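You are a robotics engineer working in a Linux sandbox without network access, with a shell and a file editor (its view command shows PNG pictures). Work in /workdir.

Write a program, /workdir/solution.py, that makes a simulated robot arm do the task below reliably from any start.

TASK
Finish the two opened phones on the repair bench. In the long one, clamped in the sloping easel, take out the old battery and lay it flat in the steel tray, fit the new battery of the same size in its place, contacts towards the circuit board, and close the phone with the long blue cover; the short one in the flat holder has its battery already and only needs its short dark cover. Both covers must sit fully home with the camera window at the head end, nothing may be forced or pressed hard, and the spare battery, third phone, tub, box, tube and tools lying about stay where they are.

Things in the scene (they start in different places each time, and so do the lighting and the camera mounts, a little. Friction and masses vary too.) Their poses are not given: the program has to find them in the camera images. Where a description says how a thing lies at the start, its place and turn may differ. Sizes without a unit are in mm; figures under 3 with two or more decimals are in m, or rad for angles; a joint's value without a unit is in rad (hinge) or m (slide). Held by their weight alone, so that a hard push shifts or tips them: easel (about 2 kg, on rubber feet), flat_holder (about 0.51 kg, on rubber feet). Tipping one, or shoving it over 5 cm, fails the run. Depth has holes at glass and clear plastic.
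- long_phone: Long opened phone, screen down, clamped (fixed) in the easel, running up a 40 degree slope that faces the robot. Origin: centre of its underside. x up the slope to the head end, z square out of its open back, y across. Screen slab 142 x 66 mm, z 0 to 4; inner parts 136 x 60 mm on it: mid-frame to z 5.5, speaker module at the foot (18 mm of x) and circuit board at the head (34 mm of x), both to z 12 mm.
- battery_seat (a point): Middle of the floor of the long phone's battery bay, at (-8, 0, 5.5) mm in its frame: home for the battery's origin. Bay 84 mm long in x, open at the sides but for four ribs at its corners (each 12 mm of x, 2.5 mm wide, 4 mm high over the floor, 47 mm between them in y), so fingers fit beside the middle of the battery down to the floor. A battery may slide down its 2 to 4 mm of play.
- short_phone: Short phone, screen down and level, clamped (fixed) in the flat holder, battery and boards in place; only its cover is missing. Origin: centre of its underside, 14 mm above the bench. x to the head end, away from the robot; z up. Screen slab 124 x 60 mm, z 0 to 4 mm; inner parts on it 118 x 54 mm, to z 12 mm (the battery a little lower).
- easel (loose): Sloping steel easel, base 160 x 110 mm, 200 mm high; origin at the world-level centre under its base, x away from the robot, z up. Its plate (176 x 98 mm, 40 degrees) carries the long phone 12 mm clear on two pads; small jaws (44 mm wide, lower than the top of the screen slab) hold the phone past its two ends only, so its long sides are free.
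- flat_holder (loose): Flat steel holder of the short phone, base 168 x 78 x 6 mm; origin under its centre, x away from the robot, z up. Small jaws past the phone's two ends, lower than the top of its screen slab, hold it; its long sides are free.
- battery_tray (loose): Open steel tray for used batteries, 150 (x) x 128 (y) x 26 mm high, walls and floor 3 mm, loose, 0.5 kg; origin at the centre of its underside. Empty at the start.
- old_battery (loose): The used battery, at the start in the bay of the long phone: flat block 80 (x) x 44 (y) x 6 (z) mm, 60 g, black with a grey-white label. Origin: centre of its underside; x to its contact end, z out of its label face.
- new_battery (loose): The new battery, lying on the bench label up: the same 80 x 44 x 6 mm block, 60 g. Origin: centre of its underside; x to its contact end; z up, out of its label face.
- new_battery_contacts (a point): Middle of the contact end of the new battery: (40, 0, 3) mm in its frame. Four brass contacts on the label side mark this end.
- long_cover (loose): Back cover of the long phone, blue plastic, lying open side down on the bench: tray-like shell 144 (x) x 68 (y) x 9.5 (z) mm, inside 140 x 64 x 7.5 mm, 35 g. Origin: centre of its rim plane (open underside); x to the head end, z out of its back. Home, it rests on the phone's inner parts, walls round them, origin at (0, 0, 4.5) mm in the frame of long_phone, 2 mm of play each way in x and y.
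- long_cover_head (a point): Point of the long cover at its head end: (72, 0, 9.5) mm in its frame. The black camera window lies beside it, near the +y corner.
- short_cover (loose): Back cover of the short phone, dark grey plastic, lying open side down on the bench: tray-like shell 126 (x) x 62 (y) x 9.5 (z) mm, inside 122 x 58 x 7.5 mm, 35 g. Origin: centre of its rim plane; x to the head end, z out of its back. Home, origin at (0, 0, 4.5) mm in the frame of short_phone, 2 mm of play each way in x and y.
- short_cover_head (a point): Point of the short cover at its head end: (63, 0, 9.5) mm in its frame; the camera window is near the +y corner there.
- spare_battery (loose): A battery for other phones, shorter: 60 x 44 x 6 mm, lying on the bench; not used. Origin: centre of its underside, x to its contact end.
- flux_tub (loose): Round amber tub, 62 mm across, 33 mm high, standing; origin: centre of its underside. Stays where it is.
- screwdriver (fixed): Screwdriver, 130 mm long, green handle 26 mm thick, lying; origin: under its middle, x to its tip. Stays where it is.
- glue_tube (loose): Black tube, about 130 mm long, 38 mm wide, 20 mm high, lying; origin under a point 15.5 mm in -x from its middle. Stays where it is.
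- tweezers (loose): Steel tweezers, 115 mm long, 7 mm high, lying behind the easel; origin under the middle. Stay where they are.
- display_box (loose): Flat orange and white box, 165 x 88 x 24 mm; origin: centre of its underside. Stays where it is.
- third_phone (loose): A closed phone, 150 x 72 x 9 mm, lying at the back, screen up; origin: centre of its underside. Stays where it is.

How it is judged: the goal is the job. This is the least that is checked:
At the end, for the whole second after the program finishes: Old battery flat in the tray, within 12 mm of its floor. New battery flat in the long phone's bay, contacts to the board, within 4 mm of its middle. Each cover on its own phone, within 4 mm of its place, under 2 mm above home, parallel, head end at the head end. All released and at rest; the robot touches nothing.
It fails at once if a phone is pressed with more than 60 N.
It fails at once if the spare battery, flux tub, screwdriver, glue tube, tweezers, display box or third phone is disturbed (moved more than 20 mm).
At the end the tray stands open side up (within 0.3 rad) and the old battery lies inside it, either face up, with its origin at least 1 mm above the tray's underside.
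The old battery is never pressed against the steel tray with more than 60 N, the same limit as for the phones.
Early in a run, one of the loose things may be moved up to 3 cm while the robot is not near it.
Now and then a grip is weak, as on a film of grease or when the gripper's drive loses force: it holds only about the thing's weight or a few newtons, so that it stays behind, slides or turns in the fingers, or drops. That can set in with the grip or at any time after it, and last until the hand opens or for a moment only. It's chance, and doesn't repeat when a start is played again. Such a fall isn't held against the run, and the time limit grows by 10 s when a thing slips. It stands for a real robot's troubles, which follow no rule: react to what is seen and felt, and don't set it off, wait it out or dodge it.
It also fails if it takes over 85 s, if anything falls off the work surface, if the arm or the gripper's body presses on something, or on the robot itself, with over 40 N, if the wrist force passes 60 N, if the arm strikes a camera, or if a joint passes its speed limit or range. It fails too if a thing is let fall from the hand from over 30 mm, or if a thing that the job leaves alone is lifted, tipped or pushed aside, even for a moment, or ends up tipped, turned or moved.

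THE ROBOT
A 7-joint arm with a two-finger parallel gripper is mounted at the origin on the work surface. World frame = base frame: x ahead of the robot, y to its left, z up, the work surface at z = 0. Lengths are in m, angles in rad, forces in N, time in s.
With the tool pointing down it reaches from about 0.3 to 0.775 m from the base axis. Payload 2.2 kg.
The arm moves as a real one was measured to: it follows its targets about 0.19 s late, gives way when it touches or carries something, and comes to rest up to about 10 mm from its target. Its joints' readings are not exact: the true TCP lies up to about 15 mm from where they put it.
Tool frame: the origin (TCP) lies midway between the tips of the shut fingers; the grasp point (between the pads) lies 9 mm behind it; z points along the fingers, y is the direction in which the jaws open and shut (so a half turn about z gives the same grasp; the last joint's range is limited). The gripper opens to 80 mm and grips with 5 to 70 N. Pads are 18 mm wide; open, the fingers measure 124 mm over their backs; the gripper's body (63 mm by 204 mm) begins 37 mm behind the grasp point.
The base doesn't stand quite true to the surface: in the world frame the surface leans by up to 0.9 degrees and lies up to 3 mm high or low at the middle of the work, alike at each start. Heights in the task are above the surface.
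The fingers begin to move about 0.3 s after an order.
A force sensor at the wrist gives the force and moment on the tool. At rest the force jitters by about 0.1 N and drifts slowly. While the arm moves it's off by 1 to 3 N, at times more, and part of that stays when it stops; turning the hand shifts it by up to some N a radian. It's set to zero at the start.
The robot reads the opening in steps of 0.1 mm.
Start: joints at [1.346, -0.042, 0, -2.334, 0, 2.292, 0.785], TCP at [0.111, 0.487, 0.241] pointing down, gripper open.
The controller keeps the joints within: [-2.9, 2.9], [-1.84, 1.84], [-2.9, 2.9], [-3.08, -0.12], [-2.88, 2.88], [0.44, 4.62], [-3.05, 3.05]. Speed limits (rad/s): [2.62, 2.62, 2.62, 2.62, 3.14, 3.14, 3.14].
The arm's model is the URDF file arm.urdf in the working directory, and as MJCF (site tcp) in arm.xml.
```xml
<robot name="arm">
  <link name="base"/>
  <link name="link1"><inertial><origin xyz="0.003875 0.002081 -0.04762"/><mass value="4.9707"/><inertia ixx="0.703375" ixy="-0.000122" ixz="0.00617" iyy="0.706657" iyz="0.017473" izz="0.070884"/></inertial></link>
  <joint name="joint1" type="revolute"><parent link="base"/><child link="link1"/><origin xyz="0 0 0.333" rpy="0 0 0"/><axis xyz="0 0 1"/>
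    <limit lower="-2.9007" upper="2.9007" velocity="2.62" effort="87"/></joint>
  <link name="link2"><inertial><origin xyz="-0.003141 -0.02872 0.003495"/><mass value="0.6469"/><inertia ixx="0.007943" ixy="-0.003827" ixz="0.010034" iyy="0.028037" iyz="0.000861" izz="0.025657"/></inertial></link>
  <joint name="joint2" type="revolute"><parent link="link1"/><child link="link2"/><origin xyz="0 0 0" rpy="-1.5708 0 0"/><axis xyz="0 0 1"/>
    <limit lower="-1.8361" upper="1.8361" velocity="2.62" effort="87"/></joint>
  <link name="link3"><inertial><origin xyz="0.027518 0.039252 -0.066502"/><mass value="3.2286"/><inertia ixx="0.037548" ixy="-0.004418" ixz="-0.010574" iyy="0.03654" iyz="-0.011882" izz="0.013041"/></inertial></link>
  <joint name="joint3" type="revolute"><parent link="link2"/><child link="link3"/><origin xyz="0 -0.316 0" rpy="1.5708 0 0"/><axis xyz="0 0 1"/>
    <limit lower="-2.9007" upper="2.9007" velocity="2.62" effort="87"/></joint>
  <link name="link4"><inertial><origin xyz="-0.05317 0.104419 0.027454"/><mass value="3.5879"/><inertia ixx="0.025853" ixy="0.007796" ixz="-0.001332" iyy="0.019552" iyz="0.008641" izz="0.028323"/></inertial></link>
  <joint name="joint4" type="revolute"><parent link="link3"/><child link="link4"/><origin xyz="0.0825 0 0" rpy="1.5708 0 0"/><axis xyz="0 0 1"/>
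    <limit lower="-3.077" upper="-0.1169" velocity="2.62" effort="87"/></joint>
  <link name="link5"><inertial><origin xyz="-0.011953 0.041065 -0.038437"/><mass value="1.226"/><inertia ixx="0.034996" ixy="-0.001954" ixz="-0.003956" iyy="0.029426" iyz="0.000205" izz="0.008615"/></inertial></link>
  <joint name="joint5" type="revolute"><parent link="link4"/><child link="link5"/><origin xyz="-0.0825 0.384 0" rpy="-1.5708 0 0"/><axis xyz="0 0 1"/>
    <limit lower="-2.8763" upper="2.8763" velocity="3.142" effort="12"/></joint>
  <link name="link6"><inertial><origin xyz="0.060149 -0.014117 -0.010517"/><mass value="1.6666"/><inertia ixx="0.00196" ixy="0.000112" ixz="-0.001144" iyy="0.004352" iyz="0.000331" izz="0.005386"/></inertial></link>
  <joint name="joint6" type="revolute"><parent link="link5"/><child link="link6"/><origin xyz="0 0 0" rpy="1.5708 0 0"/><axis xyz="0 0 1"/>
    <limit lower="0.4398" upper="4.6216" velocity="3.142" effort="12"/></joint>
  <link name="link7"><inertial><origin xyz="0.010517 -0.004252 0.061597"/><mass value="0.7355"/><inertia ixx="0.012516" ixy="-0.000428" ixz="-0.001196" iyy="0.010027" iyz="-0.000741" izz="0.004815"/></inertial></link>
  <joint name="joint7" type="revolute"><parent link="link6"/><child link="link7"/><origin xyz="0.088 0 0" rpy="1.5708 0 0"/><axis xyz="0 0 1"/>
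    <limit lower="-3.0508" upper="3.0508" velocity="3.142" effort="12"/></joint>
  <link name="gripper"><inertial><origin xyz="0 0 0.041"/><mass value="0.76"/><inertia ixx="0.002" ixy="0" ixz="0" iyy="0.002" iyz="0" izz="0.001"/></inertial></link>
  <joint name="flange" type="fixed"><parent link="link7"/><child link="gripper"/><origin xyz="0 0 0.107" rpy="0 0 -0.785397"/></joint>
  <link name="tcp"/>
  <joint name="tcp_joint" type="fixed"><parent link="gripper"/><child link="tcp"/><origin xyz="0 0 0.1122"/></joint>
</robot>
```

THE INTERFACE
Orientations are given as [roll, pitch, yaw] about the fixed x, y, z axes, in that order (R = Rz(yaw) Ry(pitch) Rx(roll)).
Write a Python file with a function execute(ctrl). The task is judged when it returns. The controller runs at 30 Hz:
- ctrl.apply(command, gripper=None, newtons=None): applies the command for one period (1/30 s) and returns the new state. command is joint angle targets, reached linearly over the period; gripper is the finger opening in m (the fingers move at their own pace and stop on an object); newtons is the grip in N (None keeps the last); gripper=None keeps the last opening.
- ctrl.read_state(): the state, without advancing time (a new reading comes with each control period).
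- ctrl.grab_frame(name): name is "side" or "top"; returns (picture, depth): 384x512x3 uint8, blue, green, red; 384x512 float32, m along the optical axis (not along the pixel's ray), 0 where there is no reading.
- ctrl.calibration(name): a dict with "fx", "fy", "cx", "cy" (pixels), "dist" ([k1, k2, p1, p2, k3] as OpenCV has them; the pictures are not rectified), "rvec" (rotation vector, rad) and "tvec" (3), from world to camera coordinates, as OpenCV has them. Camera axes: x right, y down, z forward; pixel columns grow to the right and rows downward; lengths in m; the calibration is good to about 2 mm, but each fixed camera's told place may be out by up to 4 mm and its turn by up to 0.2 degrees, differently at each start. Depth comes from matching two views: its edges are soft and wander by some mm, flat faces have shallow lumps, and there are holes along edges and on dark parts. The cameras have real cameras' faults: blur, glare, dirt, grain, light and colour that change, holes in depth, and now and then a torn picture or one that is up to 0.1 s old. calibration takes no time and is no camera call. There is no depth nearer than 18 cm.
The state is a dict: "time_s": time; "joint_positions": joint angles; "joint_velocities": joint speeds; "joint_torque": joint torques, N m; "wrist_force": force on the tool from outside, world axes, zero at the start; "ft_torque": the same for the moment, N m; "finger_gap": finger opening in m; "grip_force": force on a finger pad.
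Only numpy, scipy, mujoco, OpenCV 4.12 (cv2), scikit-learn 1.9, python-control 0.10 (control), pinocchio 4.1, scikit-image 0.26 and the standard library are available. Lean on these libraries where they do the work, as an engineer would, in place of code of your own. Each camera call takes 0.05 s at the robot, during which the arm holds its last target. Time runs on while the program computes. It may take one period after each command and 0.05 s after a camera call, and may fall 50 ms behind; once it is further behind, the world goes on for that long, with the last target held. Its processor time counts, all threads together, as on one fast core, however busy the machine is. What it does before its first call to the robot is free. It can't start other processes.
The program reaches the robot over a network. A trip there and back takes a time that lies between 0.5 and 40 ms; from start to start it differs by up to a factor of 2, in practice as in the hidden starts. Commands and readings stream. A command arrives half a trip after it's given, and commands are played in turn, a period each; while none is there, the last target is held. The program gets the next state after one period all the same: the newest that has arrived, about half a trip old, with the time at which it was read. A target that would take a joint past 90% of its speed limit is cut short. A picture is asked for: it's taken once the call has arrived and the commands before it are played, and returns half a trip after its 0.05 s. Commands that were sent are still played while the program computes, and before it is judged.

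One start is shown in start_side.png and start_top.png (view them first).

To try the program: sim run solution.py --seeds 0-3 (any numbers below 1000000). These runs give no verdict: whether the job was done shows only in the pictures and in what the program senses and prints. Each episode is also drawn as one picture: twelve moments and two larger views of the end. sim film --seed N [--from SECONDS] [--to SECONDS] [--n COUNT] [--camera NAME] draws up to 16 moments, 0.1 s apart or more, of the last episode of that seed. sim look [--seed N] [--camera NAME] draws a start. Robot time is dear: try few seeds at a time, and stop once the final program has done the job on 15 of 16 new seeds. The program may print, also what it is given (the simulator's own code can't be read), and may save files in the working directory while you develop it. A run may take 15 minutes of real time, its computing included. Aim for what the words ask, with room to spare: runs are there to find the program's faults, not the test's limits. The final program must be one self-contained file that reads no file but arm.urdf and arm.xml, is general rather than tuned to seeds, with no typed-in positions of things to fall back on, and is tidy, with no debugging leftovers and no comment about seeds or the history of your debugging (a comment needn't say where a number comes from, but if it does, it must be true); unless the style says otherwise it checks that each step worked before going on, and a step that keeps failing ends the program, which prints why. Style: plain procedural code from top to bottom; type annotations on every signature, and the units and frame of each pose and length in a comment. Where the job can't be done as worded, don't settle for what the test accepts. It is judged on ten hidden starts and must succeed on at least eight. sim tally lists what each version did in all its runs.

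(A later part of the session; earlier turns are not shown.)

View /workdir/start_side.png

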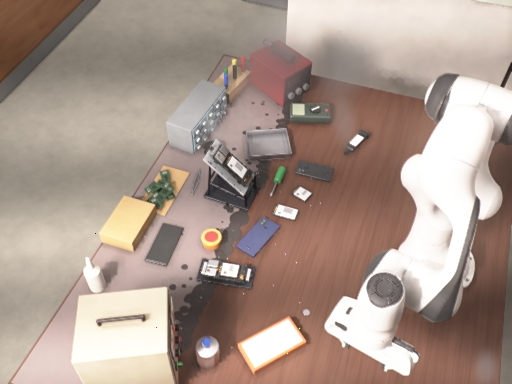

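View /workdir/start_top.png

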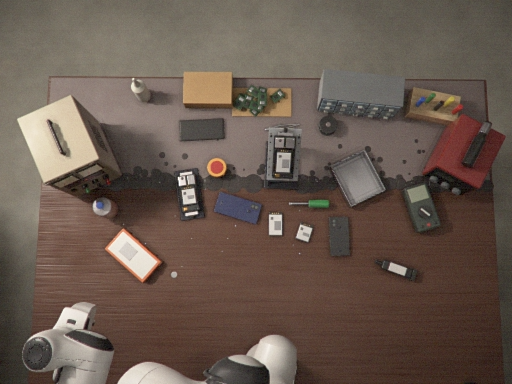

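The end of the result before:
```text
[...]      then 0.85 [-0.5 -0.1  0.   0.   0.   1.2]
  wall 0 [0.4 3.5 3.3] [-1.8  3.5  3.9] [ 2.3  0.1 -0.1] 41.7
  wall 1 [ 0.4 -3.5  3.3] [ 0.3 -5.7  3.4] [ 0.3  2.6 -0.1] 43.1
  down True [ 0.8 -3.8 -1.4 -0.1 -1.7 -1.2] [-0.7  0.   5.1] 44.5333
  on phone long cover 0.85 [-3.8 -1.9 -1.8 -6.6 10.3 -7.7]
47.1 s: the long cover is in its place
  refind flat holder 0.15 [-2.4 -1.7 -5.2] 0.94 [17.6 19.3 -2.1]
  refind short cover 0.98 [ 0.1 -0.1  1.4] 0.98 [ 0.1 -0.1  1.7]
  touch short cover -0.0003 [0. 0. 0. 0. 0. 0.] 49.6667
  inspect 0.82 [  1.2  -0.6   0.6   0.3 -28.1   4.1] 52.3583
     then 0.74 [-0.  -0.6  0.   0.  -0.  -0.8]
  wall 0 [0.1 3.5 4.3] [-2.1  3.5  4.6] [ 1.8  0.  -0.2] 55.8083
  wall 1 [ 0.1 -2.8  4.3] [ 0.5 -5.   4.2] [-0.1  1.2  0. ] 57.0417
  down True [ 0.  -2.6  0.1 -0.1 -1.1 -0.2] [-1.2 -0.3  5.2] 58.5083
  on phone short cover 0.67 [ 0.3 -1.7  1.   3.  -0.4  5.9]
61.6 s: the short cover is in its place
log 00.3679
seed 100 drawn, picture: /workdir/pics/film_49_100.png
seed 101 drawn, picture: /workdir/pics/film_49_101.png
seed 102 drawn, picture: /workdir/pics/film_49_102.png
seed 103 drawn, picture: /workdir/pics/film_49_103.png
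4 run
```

```bash
cd /workdir/dev; export OMP_NUM_THREADS=1 OPENBLAS_NUM_THREADS=1; ls ../data/run*; cat > t24.py <<'E'
from lg import *
import os
rows=[]
for p in sorted(glob.glob('../data/run_*.pkl')):
  k=p[12:-4]; log,F=load(k)
  G=[f for f in F if f[1]=='inspect_grip' and len(f[3])==len(S.LONG_COVER.edges) and f[5][0]<.005]
  for t,n,vs,E,g,sp,(T,I,f) in G[:1]:
    c=S.transform(T,np.array([.03,0,0])); P=np.hstack([draw(v,[(E[::2],T)],c,27,6) for v in vs]); cv2.putText(P,f'{k} {t:.1f} {f:.2f}',(4,16),0,.5,(0,255,255)); rows.append(P)
  if k.startswith('00.2043'):
    plot(log,[(28,30),(33,38)])
    for f in F:
      if f[1]=='look': print(f[0],round(f[-1][2],2),(S.twist_between(f[4],f[-1][0])*1e3).round(1))
rows+=[rows[0]*0]*(-len(rows)%3)
cv2.imwrite('/tmp/a.png',np.vstack([np.hstack(rows[i:i+3]) for i in range(0,len(rows),3)]))
E
python3 t24.py; grep -E "  grip" /tmp/out_100-103.txt | cut -c1-150
```

View /tmp/a.png

View /tmp/b.png

```text
../data/run_00.20431.pkl
../data/run_00.20875.pkl
../data/run_00.26518.pkl
../data/run_00.30598.pkl
../data/run_00.33822.pkl
../data/run_00.36794.pkl
../data/run_00.37184.pkl
../data/run_00.41719.pkl
../data/run_00.45343.pkl
3.6417 0.77 [-1.6 -5.  -0.   0.  -0.  -0.1]
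6.2917 0.88 [ 0.8  3.1 -0.  -0.  -0.   6.3]
12.375 0.62 [-1.8 -1.4 -0.   0.  -0.  -3.2]
18.2417 0.9 [-0.5 -1.8 -0.   0.  -0.  -1.8]
25.525 0.87 [-0.5 -1.3  0.   0.  -0.  -3.1]
32.1583 0.92 [ 0.  -1.4  0.   0.  -0.  -5. ]
39.85 0.87 [ 0.2 -0.7 -0.   0.  -0.  -2.9]
46.025 0.92 [ 1.4  0.1  0.  -0.  -0.  -1.4]
55.175 0.95 [ 0.4  0.1  0.  -0.  -0.  -0.2]
      grip 0.043428999999999995 39.99880850315094 [ 0.3 -0.2 -0.3] [ 0.0009 -0.0008  0.0005 -0.001  -0.0046 -0.0006] 5.7917
      grip 0.043428999999999995 39.99436318874359 [0.1 0.1 0.1] [ 0.0002 -0.0002  0.0009 -0.0008 -0.0011 -0.0016] 16.0417
      grip 0.067541 40.00046543776989 [-0.1  0.1 -0.3] [-0.0002  0.0002  0.0002  0.0009 -0.0005 -0.0015] 29.525
      grip 0.061649999999999996 40.00005707144737 [-0.2 -0.1 -0.2] [-0.     -0.0003  0.0008 -0.0018 -0.0006 -0.0008] 43.4583
      grip 0.043428999999999995 39.99627470970154 [-0.1 -0.2  0.2] [ 0.0003  0.0002  0.0007 -0.0002 -0.0027  0.0005] 5.6167
      grip 0.043428999999999995 39.99804675579071 [-0.3 -0.  -0.1] [ 0.     -0.0001  0.0011 -0.0014 -0.0011  0.0009] 15.75
      grip 0.067678 39.99950855970383 [-0.   0.1 -0.1] [ 0.0001 -0.0001  0.0006 -0.0008 -0.0009 -0.0005] 28.55
      grip 0.061649999999999996 40.000315457582474 [-0.1 -0.3  0.4] [ 0.      0.      0.0008 -0.0001 -0.0003  0.0006] 41.3667
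      grip 0.043428999999999995 39.989930391311646 [ 0.1 -0.1  0.3] [-0.0003  0.0003  0.0007  0.0001 -0.0003 -0.0012] 5.9583
      grip 0.043428999999999995 39.99843657016754 [-0.1  0.  -0.3] [ 0.0002 -0.0002  0.001  -0.0015 -0.0001  0.0003] 15.6083
      grip 0.067678 39.99997481703758 [-0.3 -0.2 -0.3] [ 0.0001 -0.0001  0.001   0.0005 -0.0009 -0.001 ] 28.3
      grip 0.061649999999999996 39.999978840351105 [-0.1 -0.1  0. ] [ 0.0002 -0.      0.0003  0.0002 -0.0004  0.0008] 41.3667
      grip 0.043428999999999995 39.997358322143555 [ 0.1  0.  -0.1] [ 0.0004  0.0003  0.0005  0.0001 -0.0023 -0.0006] 5.95
      grip 0.043428999999999995 39.998844265937805 [0.2 0.3 0.1] [-0.0002  0.0001  0.0014  0.0007  0.0004  0.0002] 16.1
      grip 0.067678 39.9999538064003 [-0.1 -0.2  0.2] [ 0.0002 -0.      0.0011  0.0004 -0.0012 -0.0008] 28.8333
      grip 0.061649999999999996 39.999970346689224 [-0.2 -0.1  0.3] [ 0.      0.0002  0.0002  0.0001 -0.0003  0.0019] 50.3
```

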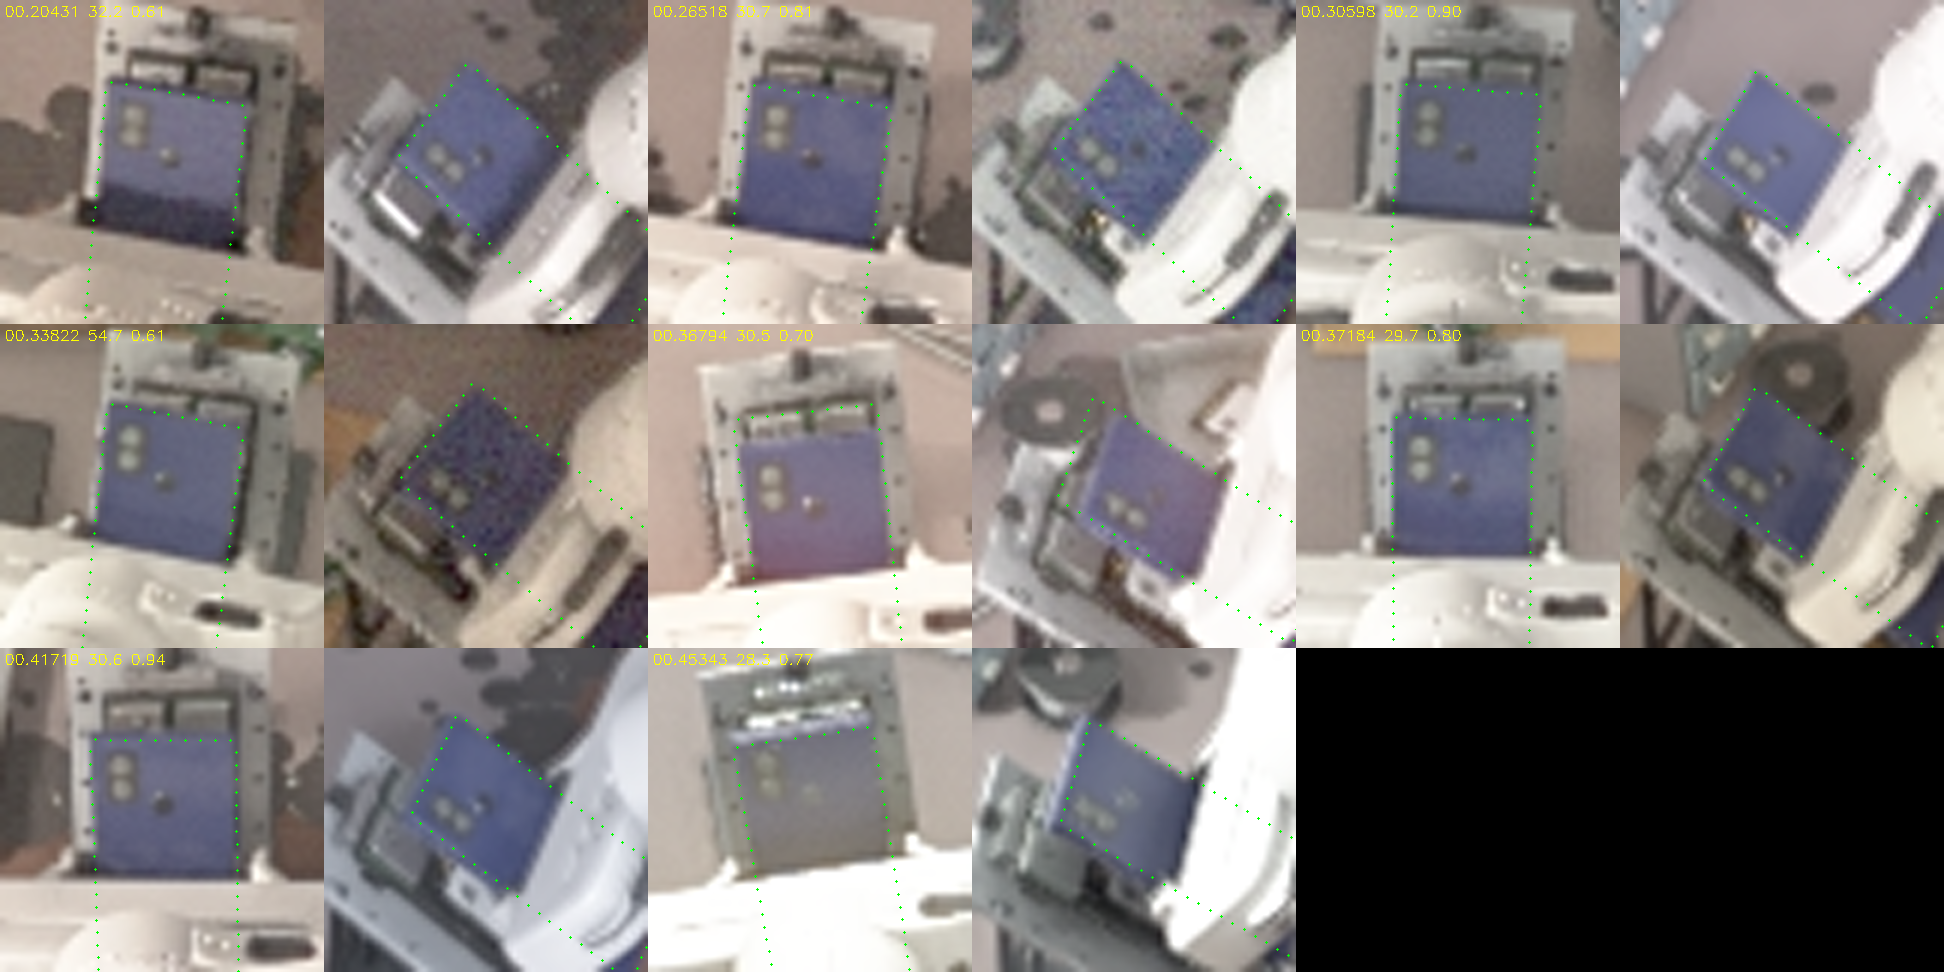

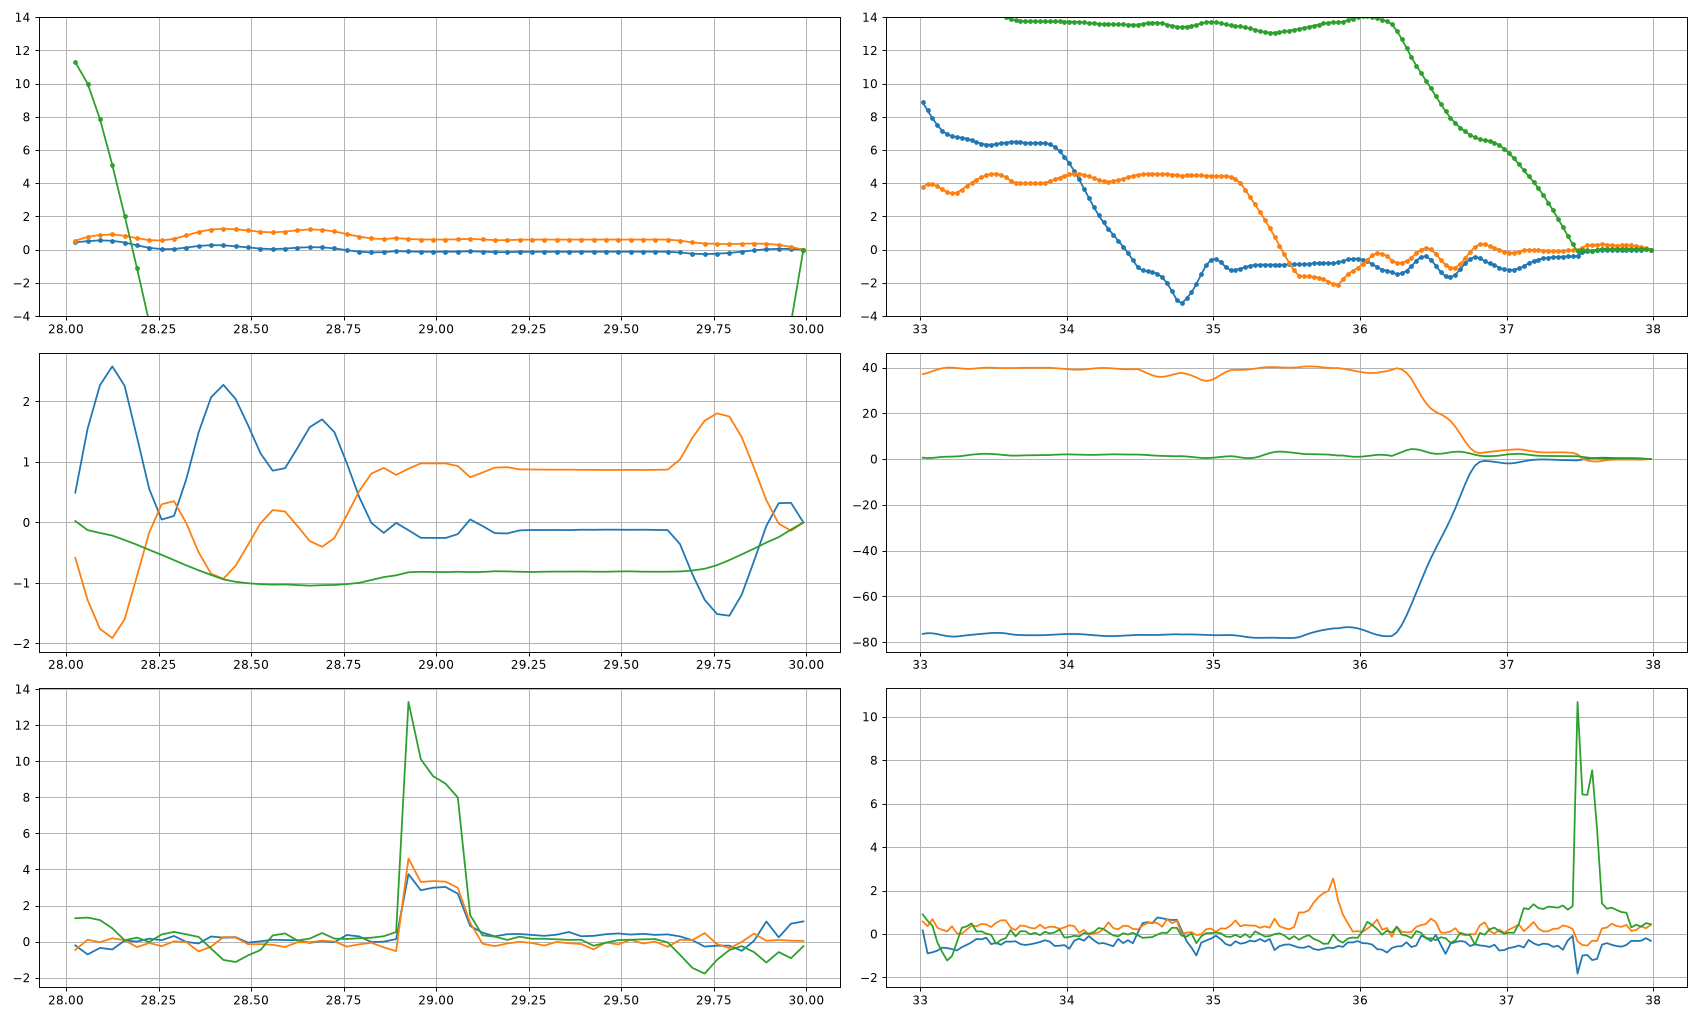

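```bash
cd /workdir && cat > /tmp/e5.py <<'E'
import sys,re; sys.path.insert(0,'dev')
from ed import *
f='src/b_shapes.py'
cut(f,'def edge(','def moved_edges','''ANY, BRIGHTER, DARKER, BLUER = range(4)   # how a thing's side of an edge differs from the other side


def edge(start: tuple, end: tuple, kind: int, wall: float = 0.0) -> Array:
    """Sample an edge from start to end (mm, the thing's frame), with the thing on its left.

    wall is the height (mm) of a wall of the same colour below the edge.
    Each row holds a point (m), the edge's direction, its kind and the wall's height (m).
    """
    run = np.subtract(end, start)
    length = np.linalg.norm(run)
    along = np.linspace(2.5, length - 2.5, max(2, int(length / 3.5)))
    points = (start + np.outer(along, run / length)) * MM
    return np.c_[points, np.tile([*run / length, kind, wall * MM], (len(along), 1))]


def outline(x0: float, x1: float, y0: float, y1: float, z: float, kind: int, wall: float = 0.0) -> Array:
    """The four edges of a rectangle at height z (mm, the thing's frame)."""
    corners = [(x0, y0, z), (x1, y0, z), (x1, y1, z), (x0, y1, z)]
    return np.vstack([edge(corners[i - 1], corners[i], kind, wall) for i in range(4)])


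''')
s=open(f).read(); N={'0':'ANY','1':'BRIGHTER','-1':'DARKER'}
s=re.sub(r'(outline\((?:-?[\d.]+, ){5})(-?[01])\b',lambda m:m[1]+N[m[2]],s)
s=re.sub(r'(edge\(\([^()]*\), \([^()]*\), )(-?[01])\b',lambda m:m[1]+N[m[2]],s)
s=s.replace('outline(-72, 72, -34, 34, 9.5, ANY','outline(-72, 72, -34, 34, 9.5, BLUER')
open(f,'w').write(s)
cut('src/c_vision.py','    bright = edges[seen','    across = np.einsum','''    change = np.linalg.norm(fall, axis=2)
    kinds = [change, fall[..., 0], -fall[..., 0], fall[..., 1] + 0.15 * change]
    strength = np.maximum(np.choose(edges[seen, 6:7].astype(int), kinds), 0)
''')
E
python3 /tmp/e5.py; grep -n -E "outline\(|edge\(" src/b_shapes.py; cd dev; export OMP_NUM_THREADS=1 OPENBLAS_NUM_THREADS=1; cat > t25.py <<'E'
from lg import *
rows=[]
for p in sorted(glob.glob('../data/run_*.pkl')):
  k=p[12:-4]; log,F=load(k)
  for t,n,vs,E,g,sp,(T,I,f) in F:
    if len(E)==len(S.LONG_COVER.edges) and (n=='inspect_grip' and sp[0]>.005 or n in('seen_on_phone','refind')):
        E=E.copy(); E[:,6]=S.BLUER; T1,_,f1=S.fit_edges(vs,E,g,sp); s=S.twist_between(g,T1); m=''
        if n=='inspect_grip':
            T2,_,f2=S.fit_edges(vs,E,g@S.shift(s[0]),np.array([0.003, 0.0008, 1e-5,1e-5,1e-5, 0.007])); m=f'{f2:.2f} {(S.twist_between(g,T2)*1e3).round(1)[[0,1,5]]}'
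        print(k,round(t),n[:6],f'{f:.2f}',(S.twist_between(g,T)*1e3).round(1),f'| {f1:.2f}',(s*1e3).round(1),m)
E
python3 t25.py; python3 t9.py | grep -o "long.*short" 
```

```text
6:def edge(start: tuple, end: tuple, kind: int, wall: float = 0.0) -> Array:
19:def outline(x0: float, x1: float, y0: float, y1: float, z: float, kind: int, wall: float = 0.0) -> Array:
22:    return np.vstack([edge(corners[i - 1], corners[i], kind, wall) for i in range(4)])
57:        outline(35, 67, 2.5, 29, 12, BRIGHTER), outline(35, 67, -29, -2.5, 12, BRIGHTER), outline(-88, 88, -49, 49, -12, ANY),
58:        edge((-68, -33, 4), (68, -33, 4), DARKER, 4), edge((68, 33, 4), (-68, 33, 4), DARKER, 4)])))
65:        outline(26, 58, 2.5, 26, 12, BRIGHTER), outline(26, 58, -26, -2.5, 12, BRIGHTER), outline(-36.7, 12.7, -20.7, 20.7, 11.5, BRIGHTER)])))
69:    outline(-75, 75, -64, 64, 26, ANY))
74:    outline(-38.7, 30.7, -20.7, 20.7, 6, BRIGHTER))
80:    outline(-40, 40, -22, 22, 6, ANY, 6))
83:    outline(-72, 72, -34, 34, 9.5, BLUER, 9.5), blue=0.4)
86:    np.vstack([outline(-63, 63, -31, 31, 9.5, ANY, 9.5), outline(32, 53, 11.5, 20.5, 9.5, BRIGHTER)]))
90:HAND_EDGES = np.vstack([edge((18.5, -92, 47.5), (18.5, 92, 47.5), BRIGHTER)] + 2 * [
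91:    edge((15, 100.7, 54), (15, 100.7, 90), BRIGHTER), edge((15, -100.7, 90), (15, -100.7, 54), BRIGHTER)])
00.20431 26 refind 1.00 [ 0.   0.1 -0.   0.  -0.   2.1] | 1.00 [-0.1  0.  -0.   0.  -0.   1.7] 
00.20431 32 inspec 0.59 [  6.3  -0.5   0.7   0.3 -40.2  -1.9] | 0.94 [  4.5  -1.2   0.2   0.8 -25.7  -4.3] 0.85 [ 4.  -1.2 -4. ]
00.20431 40 seen_o 0.87 [-1.7 -0.  -1.  -3.4 16.8 -3.7] | 1.00 [-2.8 -0.1 -0.2  7.  -1.1  0.4] 
00.20875 25 refind 0.16 [ -0.3   8.1   0.   -0.    0.  -16. ] | 0.38 [-13.1  -3.3  -0.   -0.    0.  -22.4] 
00.20875 33 inspec 0.73 [ -0.9   0.5   0.1   0.1 -73.1  15.1] | 0.99 [  1.1   0.6   0.8   0.6 -32.1  -0.7] 0.86 [ 0.5  0.3 -4.9]
00.20875 40 seen_o 0.82 [-2.6  0.2 -0.8  7.   8.2 -4.9] | 0.98 [-3.9  0.5 -0.8  8.7 -8.7  1.1] 
00.26518 24 refind 0.97 [-0.5  0.9  0.  -0.   0.  -0.3] | 1.00 [-0.6  1.3  0.  -0.   0.   1.7] 
00.26518 31 inspec 0.80 [  2.7  -0.6  -0.3   0.2   8.4 -10.6] | 0.98 [ 2.7 -0.4 -0.2  1.2  1.4 -7.2] 0.98 [ 2.8 -0.4 -3.6]
00.26518 38 seen_o 0.85 [-2.1  0.6 -0.8  0.3 19.9 -4.1] | 1.00 [-4.   0.7 -0.6  8.9 -2.5 -1.5] 
00.30598 25 refind 1.00 [-0.  -0.   0.   0.  -0.  -0.6] | 1.00 [ 0.1 -0.2  0.   0.  -0.  -1.2] 
00.30598 30 inspec 0.90 [-1.   0.1 -0.1  0.   2.  -3.4] | 0.99 [ -1.4   0.1  -0.4   1.4 -14.3   1.6] 0.99 [-1.4  0.2 -1.2]
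00.30598 38 seen_o 0.85 [ -3.5  -1.8  -1.4 -14.   12.   -3.5] | 1.00 [ -4.   -1.9  -0.5   5.  -15.1   0.6] 
00.33822 39 refind 0.95 [ 0.3  0.1  0.  -0.  -0.  -2.4] | 0.97 [ 0.2  0.1  0.  -0.  -0.  -2.3] 
00.33822 46 seen_o 0.48 [ -0.7   0.   -1.5   0.4 -31.8   2.2] | 0.61 [  0.4   0.5  -1.9   4.6 -46.    9.7] 
00.33822 46 seen_o 0.65 [ -7.6  -0.6  -6.6  84.5   3.1 -18. ] | 0.60 [ 17.3  -0.9  -7.6  68.6  41.3 -14.6] 
00.33822 46 seen_o 0.48 [ -0.8  -0.2  -1.7  -0.4 -32.6   3.4] | 0.62 [  0.4   0.5  -1.9   4.6 -45.8   9.7] 
00.33822 46 seen_o 0.59 [ -7.9  -0.9  -6.9  85.7  -2.7 -14.2] | 0.60 [ 17.3  -0.9  -7.6  68.8  41.1 -14.3] 
00.33822 55 inspec 0.59 [  2.3  -1.   -0.4   0.3  39.4 -13.5] | 0.94 [  1.   -0.5  -0.3   0.8 -17.4   0.2] 0.92 [ 0.8 -0.3 -1.5]
00.33822 62 seen_o 0.83 [-2.6 -0.7 -1.7 -0.5 15.7 -7.9] | 0.97 [ -3.6  -0.5  -1.    6.  -10.4  -0.4] 
00.36794 25 refind 0.92 [-0.  -0.1  0.   0.   0.   0.4] | 1.00 [-0.1 -0.5  0.   0.   0.   0.7] 
00.36794 31 inspec 0.71 [14.5 -0.9  0.3  0.   6.5 -3.1] | 0.99 [ -1.   -0.5   0.1   0.7 -16.4  -0.3] 0.99 [-1.4 -0.5 -2.7]
00.36794 34 inspec 0.73 [-14.   -0.5  -0.1   0.1  12.9  -3.5] | 0.95 [-15.7  -0.2  -0.1   1.4  -8.1   1. ] 0.95 [-15.9  -0.2  -0.2]
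00.36794 39 inspec 0.85 [-0.7 -0.3  0.2  1.1 11.1  2.7] | 0.97 [-2.  -0.4 -0.3  1.2  5.7 -0.8] 0.95 [-1.8 -0.3 -0.4]
00.36794 47 seen_o 0.85 [-3.8 -1.9 -1.8 -6.6 10.3 -7.7] | 1.00 [-3.9 -1.7 -0.9  8.2 -8.1  0.3] 
00.37184 24 refind 0.97 [-0.3 -0.1  0.   0.  -0.   0.3] | 1.00 [-0.3 -0.1  0.  -0.  -0.  -1.2] 
00.37184 30 inspec 0.84 [  1.9  -0.1  -0.4   0.5 -20.6  -3.9] | 0.98 [  1.8  -0.2  -0.2   1.  -34.    5.6] 0.93 [ 1.3 -0.2  0.2]
00.37184 37 seen_o 0.80 [-2.3 -1.2 -1.4 -7.  23.9 -5.8] | 1.00 [-3.6 -0.9 -0.5  6.4 -7.3  1. ] 
00.41719 25 refind 0.98 [-0.  -0.2  0.   0.  -0.  -1.9] | 1.00 [-0.1 -0.5 -0.   0.  -0.  -0.5] 
00.41719 31 inspec 0.93 [-0.5 -0.4  0.2 -0.4 -7.4 -2.3] | 1.00 [ -0.3  -0.2   0.5   0.9 -14.8   2.5] 0.99 [-0.8 -0.3 -0.1]
00.41719 38 seen_o 0.85 [ -2.3  -1.8  -1.6 -12.2  24.2  -5.1] | 1.00 [ -3.9  -1.7  -0.3   5.1 -10.4   1.5] 
00.45343 22 refind 0.92 [ 0.3 -0.   0.   0.   0.   1.2] | 0.93 [ 0.1 -0.3  0.   0.   0.   1.2] 
00.45343 28 inspec 0.77 [-1.   0.3 -0.7  0.1 -5.6 -3.4] | 0.91 [  3.6   0.6  -0.2   1.3 -11.5  -1.1] 0.89 [3.5 0.4 0. ]
00.45343 36 seen_o 0.63 [-4.3 -1.2 -0.4  2.   5.6 -0.5] | 0.82 [-5.4 -1.1 -0.3 10.3  5.3  1.6] 
long  0.86 f1.00 w4.8 w6.5 f1.00 w6.5 f0.93 f0.93 | short
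long  0.86 f1.00 w6.5 w7.4 f1.00 w7.4 f0.93 f0.93 | short
long  0.90 f1.00 w2.3 w2.8 f1.00 w2.8 f0.86 f0.87 | short
long  0.90 f1.00 w4.1 w5.9 f1.00 w4.1 f0.85 f0.87 | short
long  0.88 f1.00 w4.1 w5.7 f1.00 w4.1 f0.81 f0.81 | short
long  0.84 f0.97 w6.6 w9.2 f0.97 w9.2 f0.89 f0.91 | short
long  0.83 f1.00 w2.8 w2.2 f1.00 w2.8 f0.91 f0.92 | short
long  0.88 f1.00 w4.5 w6.2 f1.00 w4.5 f0.97 f0.96 | short 0.72 f0.43 w1.3 w2.3 f0.43 w1.3 | short
long  0.91 f1.00 w5.4 w5.4 f1.00 w5.4 f0.91 f0.94 | short
long  0.82 f1.00 w2.3 w3.2 f1.00 w3.2 f0.75 f0.84 | short 0.70 f0.37 w1.1 w1.3 f0.37 w1.1 | short
long  0.87 f1.00 w4.3 w2.5 f1.00 w2.5 f0.94 f0.95 | short
long  0.76 f1.00 w5.0 w6.7 f1.00 w6.7 f0.95 f0.95 | short
long  0.86 f0.98 w4.2 w3.9 f0.98 w3.9 f0.89 f0.93 | short
long  0.87 f1.00 w4.1 w5.4 f1.00 w5.4 f0.95 f0.96 | short 0.69 f0.42 w1.6 w1.1 f0.43 w1.1 | short
long  0.81 f1.00 w2.2 w3.7 f1.00 w3.7 f0.78 f0.76 | short
long  0.87 f1.00 w4.8 w3.7 f1.00 w3.7 f0.91 f0.92 | short 0.63 f0.49 w1.8 w1.5 f0.49 w1.4 | short
long  0.86 f1.00 w5.6 w5.5 f1.00 w5.4 f0.90 f0.91 | short 0.76 f0.35 w1.6 w1.2 f0.35 w1.2 | short
long  0.87 f0.97 w3.6 w2.0 f0.97 w3.6 f0.98 f0.98 | short
long  0.83 f1.00 w3.0 w4.0 f1.00 w3.0 f0.84 f0.93 | short
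long  0.86 f1.00 w4.8 w5.3 f1.00 w4.7 f0.93 f0.94 | short
long  0.85 f1.00 w4.1 w3.5 f1.00 w3.5 f0.93 f0.94 | short
long  0.78 f0.99 w1.8 w1.9 f0.99 w1.9 f0.96 f0.95 | short
long  0.76 f0.85 w4.9 w9.0 f0.85 w9.0 f0.96 f0.97 | short
long  0.88 f1.00 w4.4 w4.9 f1.00 w4.4 f0.72 f0.86 | short
```

```bash
cd /workdir/dev; export OMP_NUM_THREADS=1 OPENBLAS_NUM_THREADS=1; cat > t26.py <<'E'
from lg import *
f,ax=plt.subplots(4,5,figsize=(22,14))
for j,(k,tw) in enumerate([('00.41719',34.5),('00.30598',34.0167),('00.36794',43.1),('00.30598',48.5833),('00.30598',21.2)]):
    log,F=load(k); L=[l for l in log if tw-2.4<=l[1]['time_s']<=tw+1.7]; t=np.array([l[1]['time_s'] for l in L]); P=[S.kinematics(arm,l[1]['joint_positions'])[0] for l in L]
    e=np.array([S.twist_between(P[-1],p) for p in P]); Fo=np.array([l[1]['wrist_force'] for l in L])@P[-1][:3,:3]; M=np.array([l[1]['ft_torque'] for l in L])@P[-1][:3,:3]
    ax[0,j].plot(t,e[:,:3]*1e3,'.-'); ax[0,j].set_ylim(-4,12); ax[1,j].plot(t,Fo,'.-'); ax[1,j].set_ylim(-2,4); ax[2,j].plot(t,M); ax[3,j].plot(t,e[:,3:]*1e3)
[a.grid() for a in ax.ravel()]; plt.tight_layout(); plt.savefig('/tmp/b.png',dpi=85)
E
python3 t26.py
```

View /tmp/b.png

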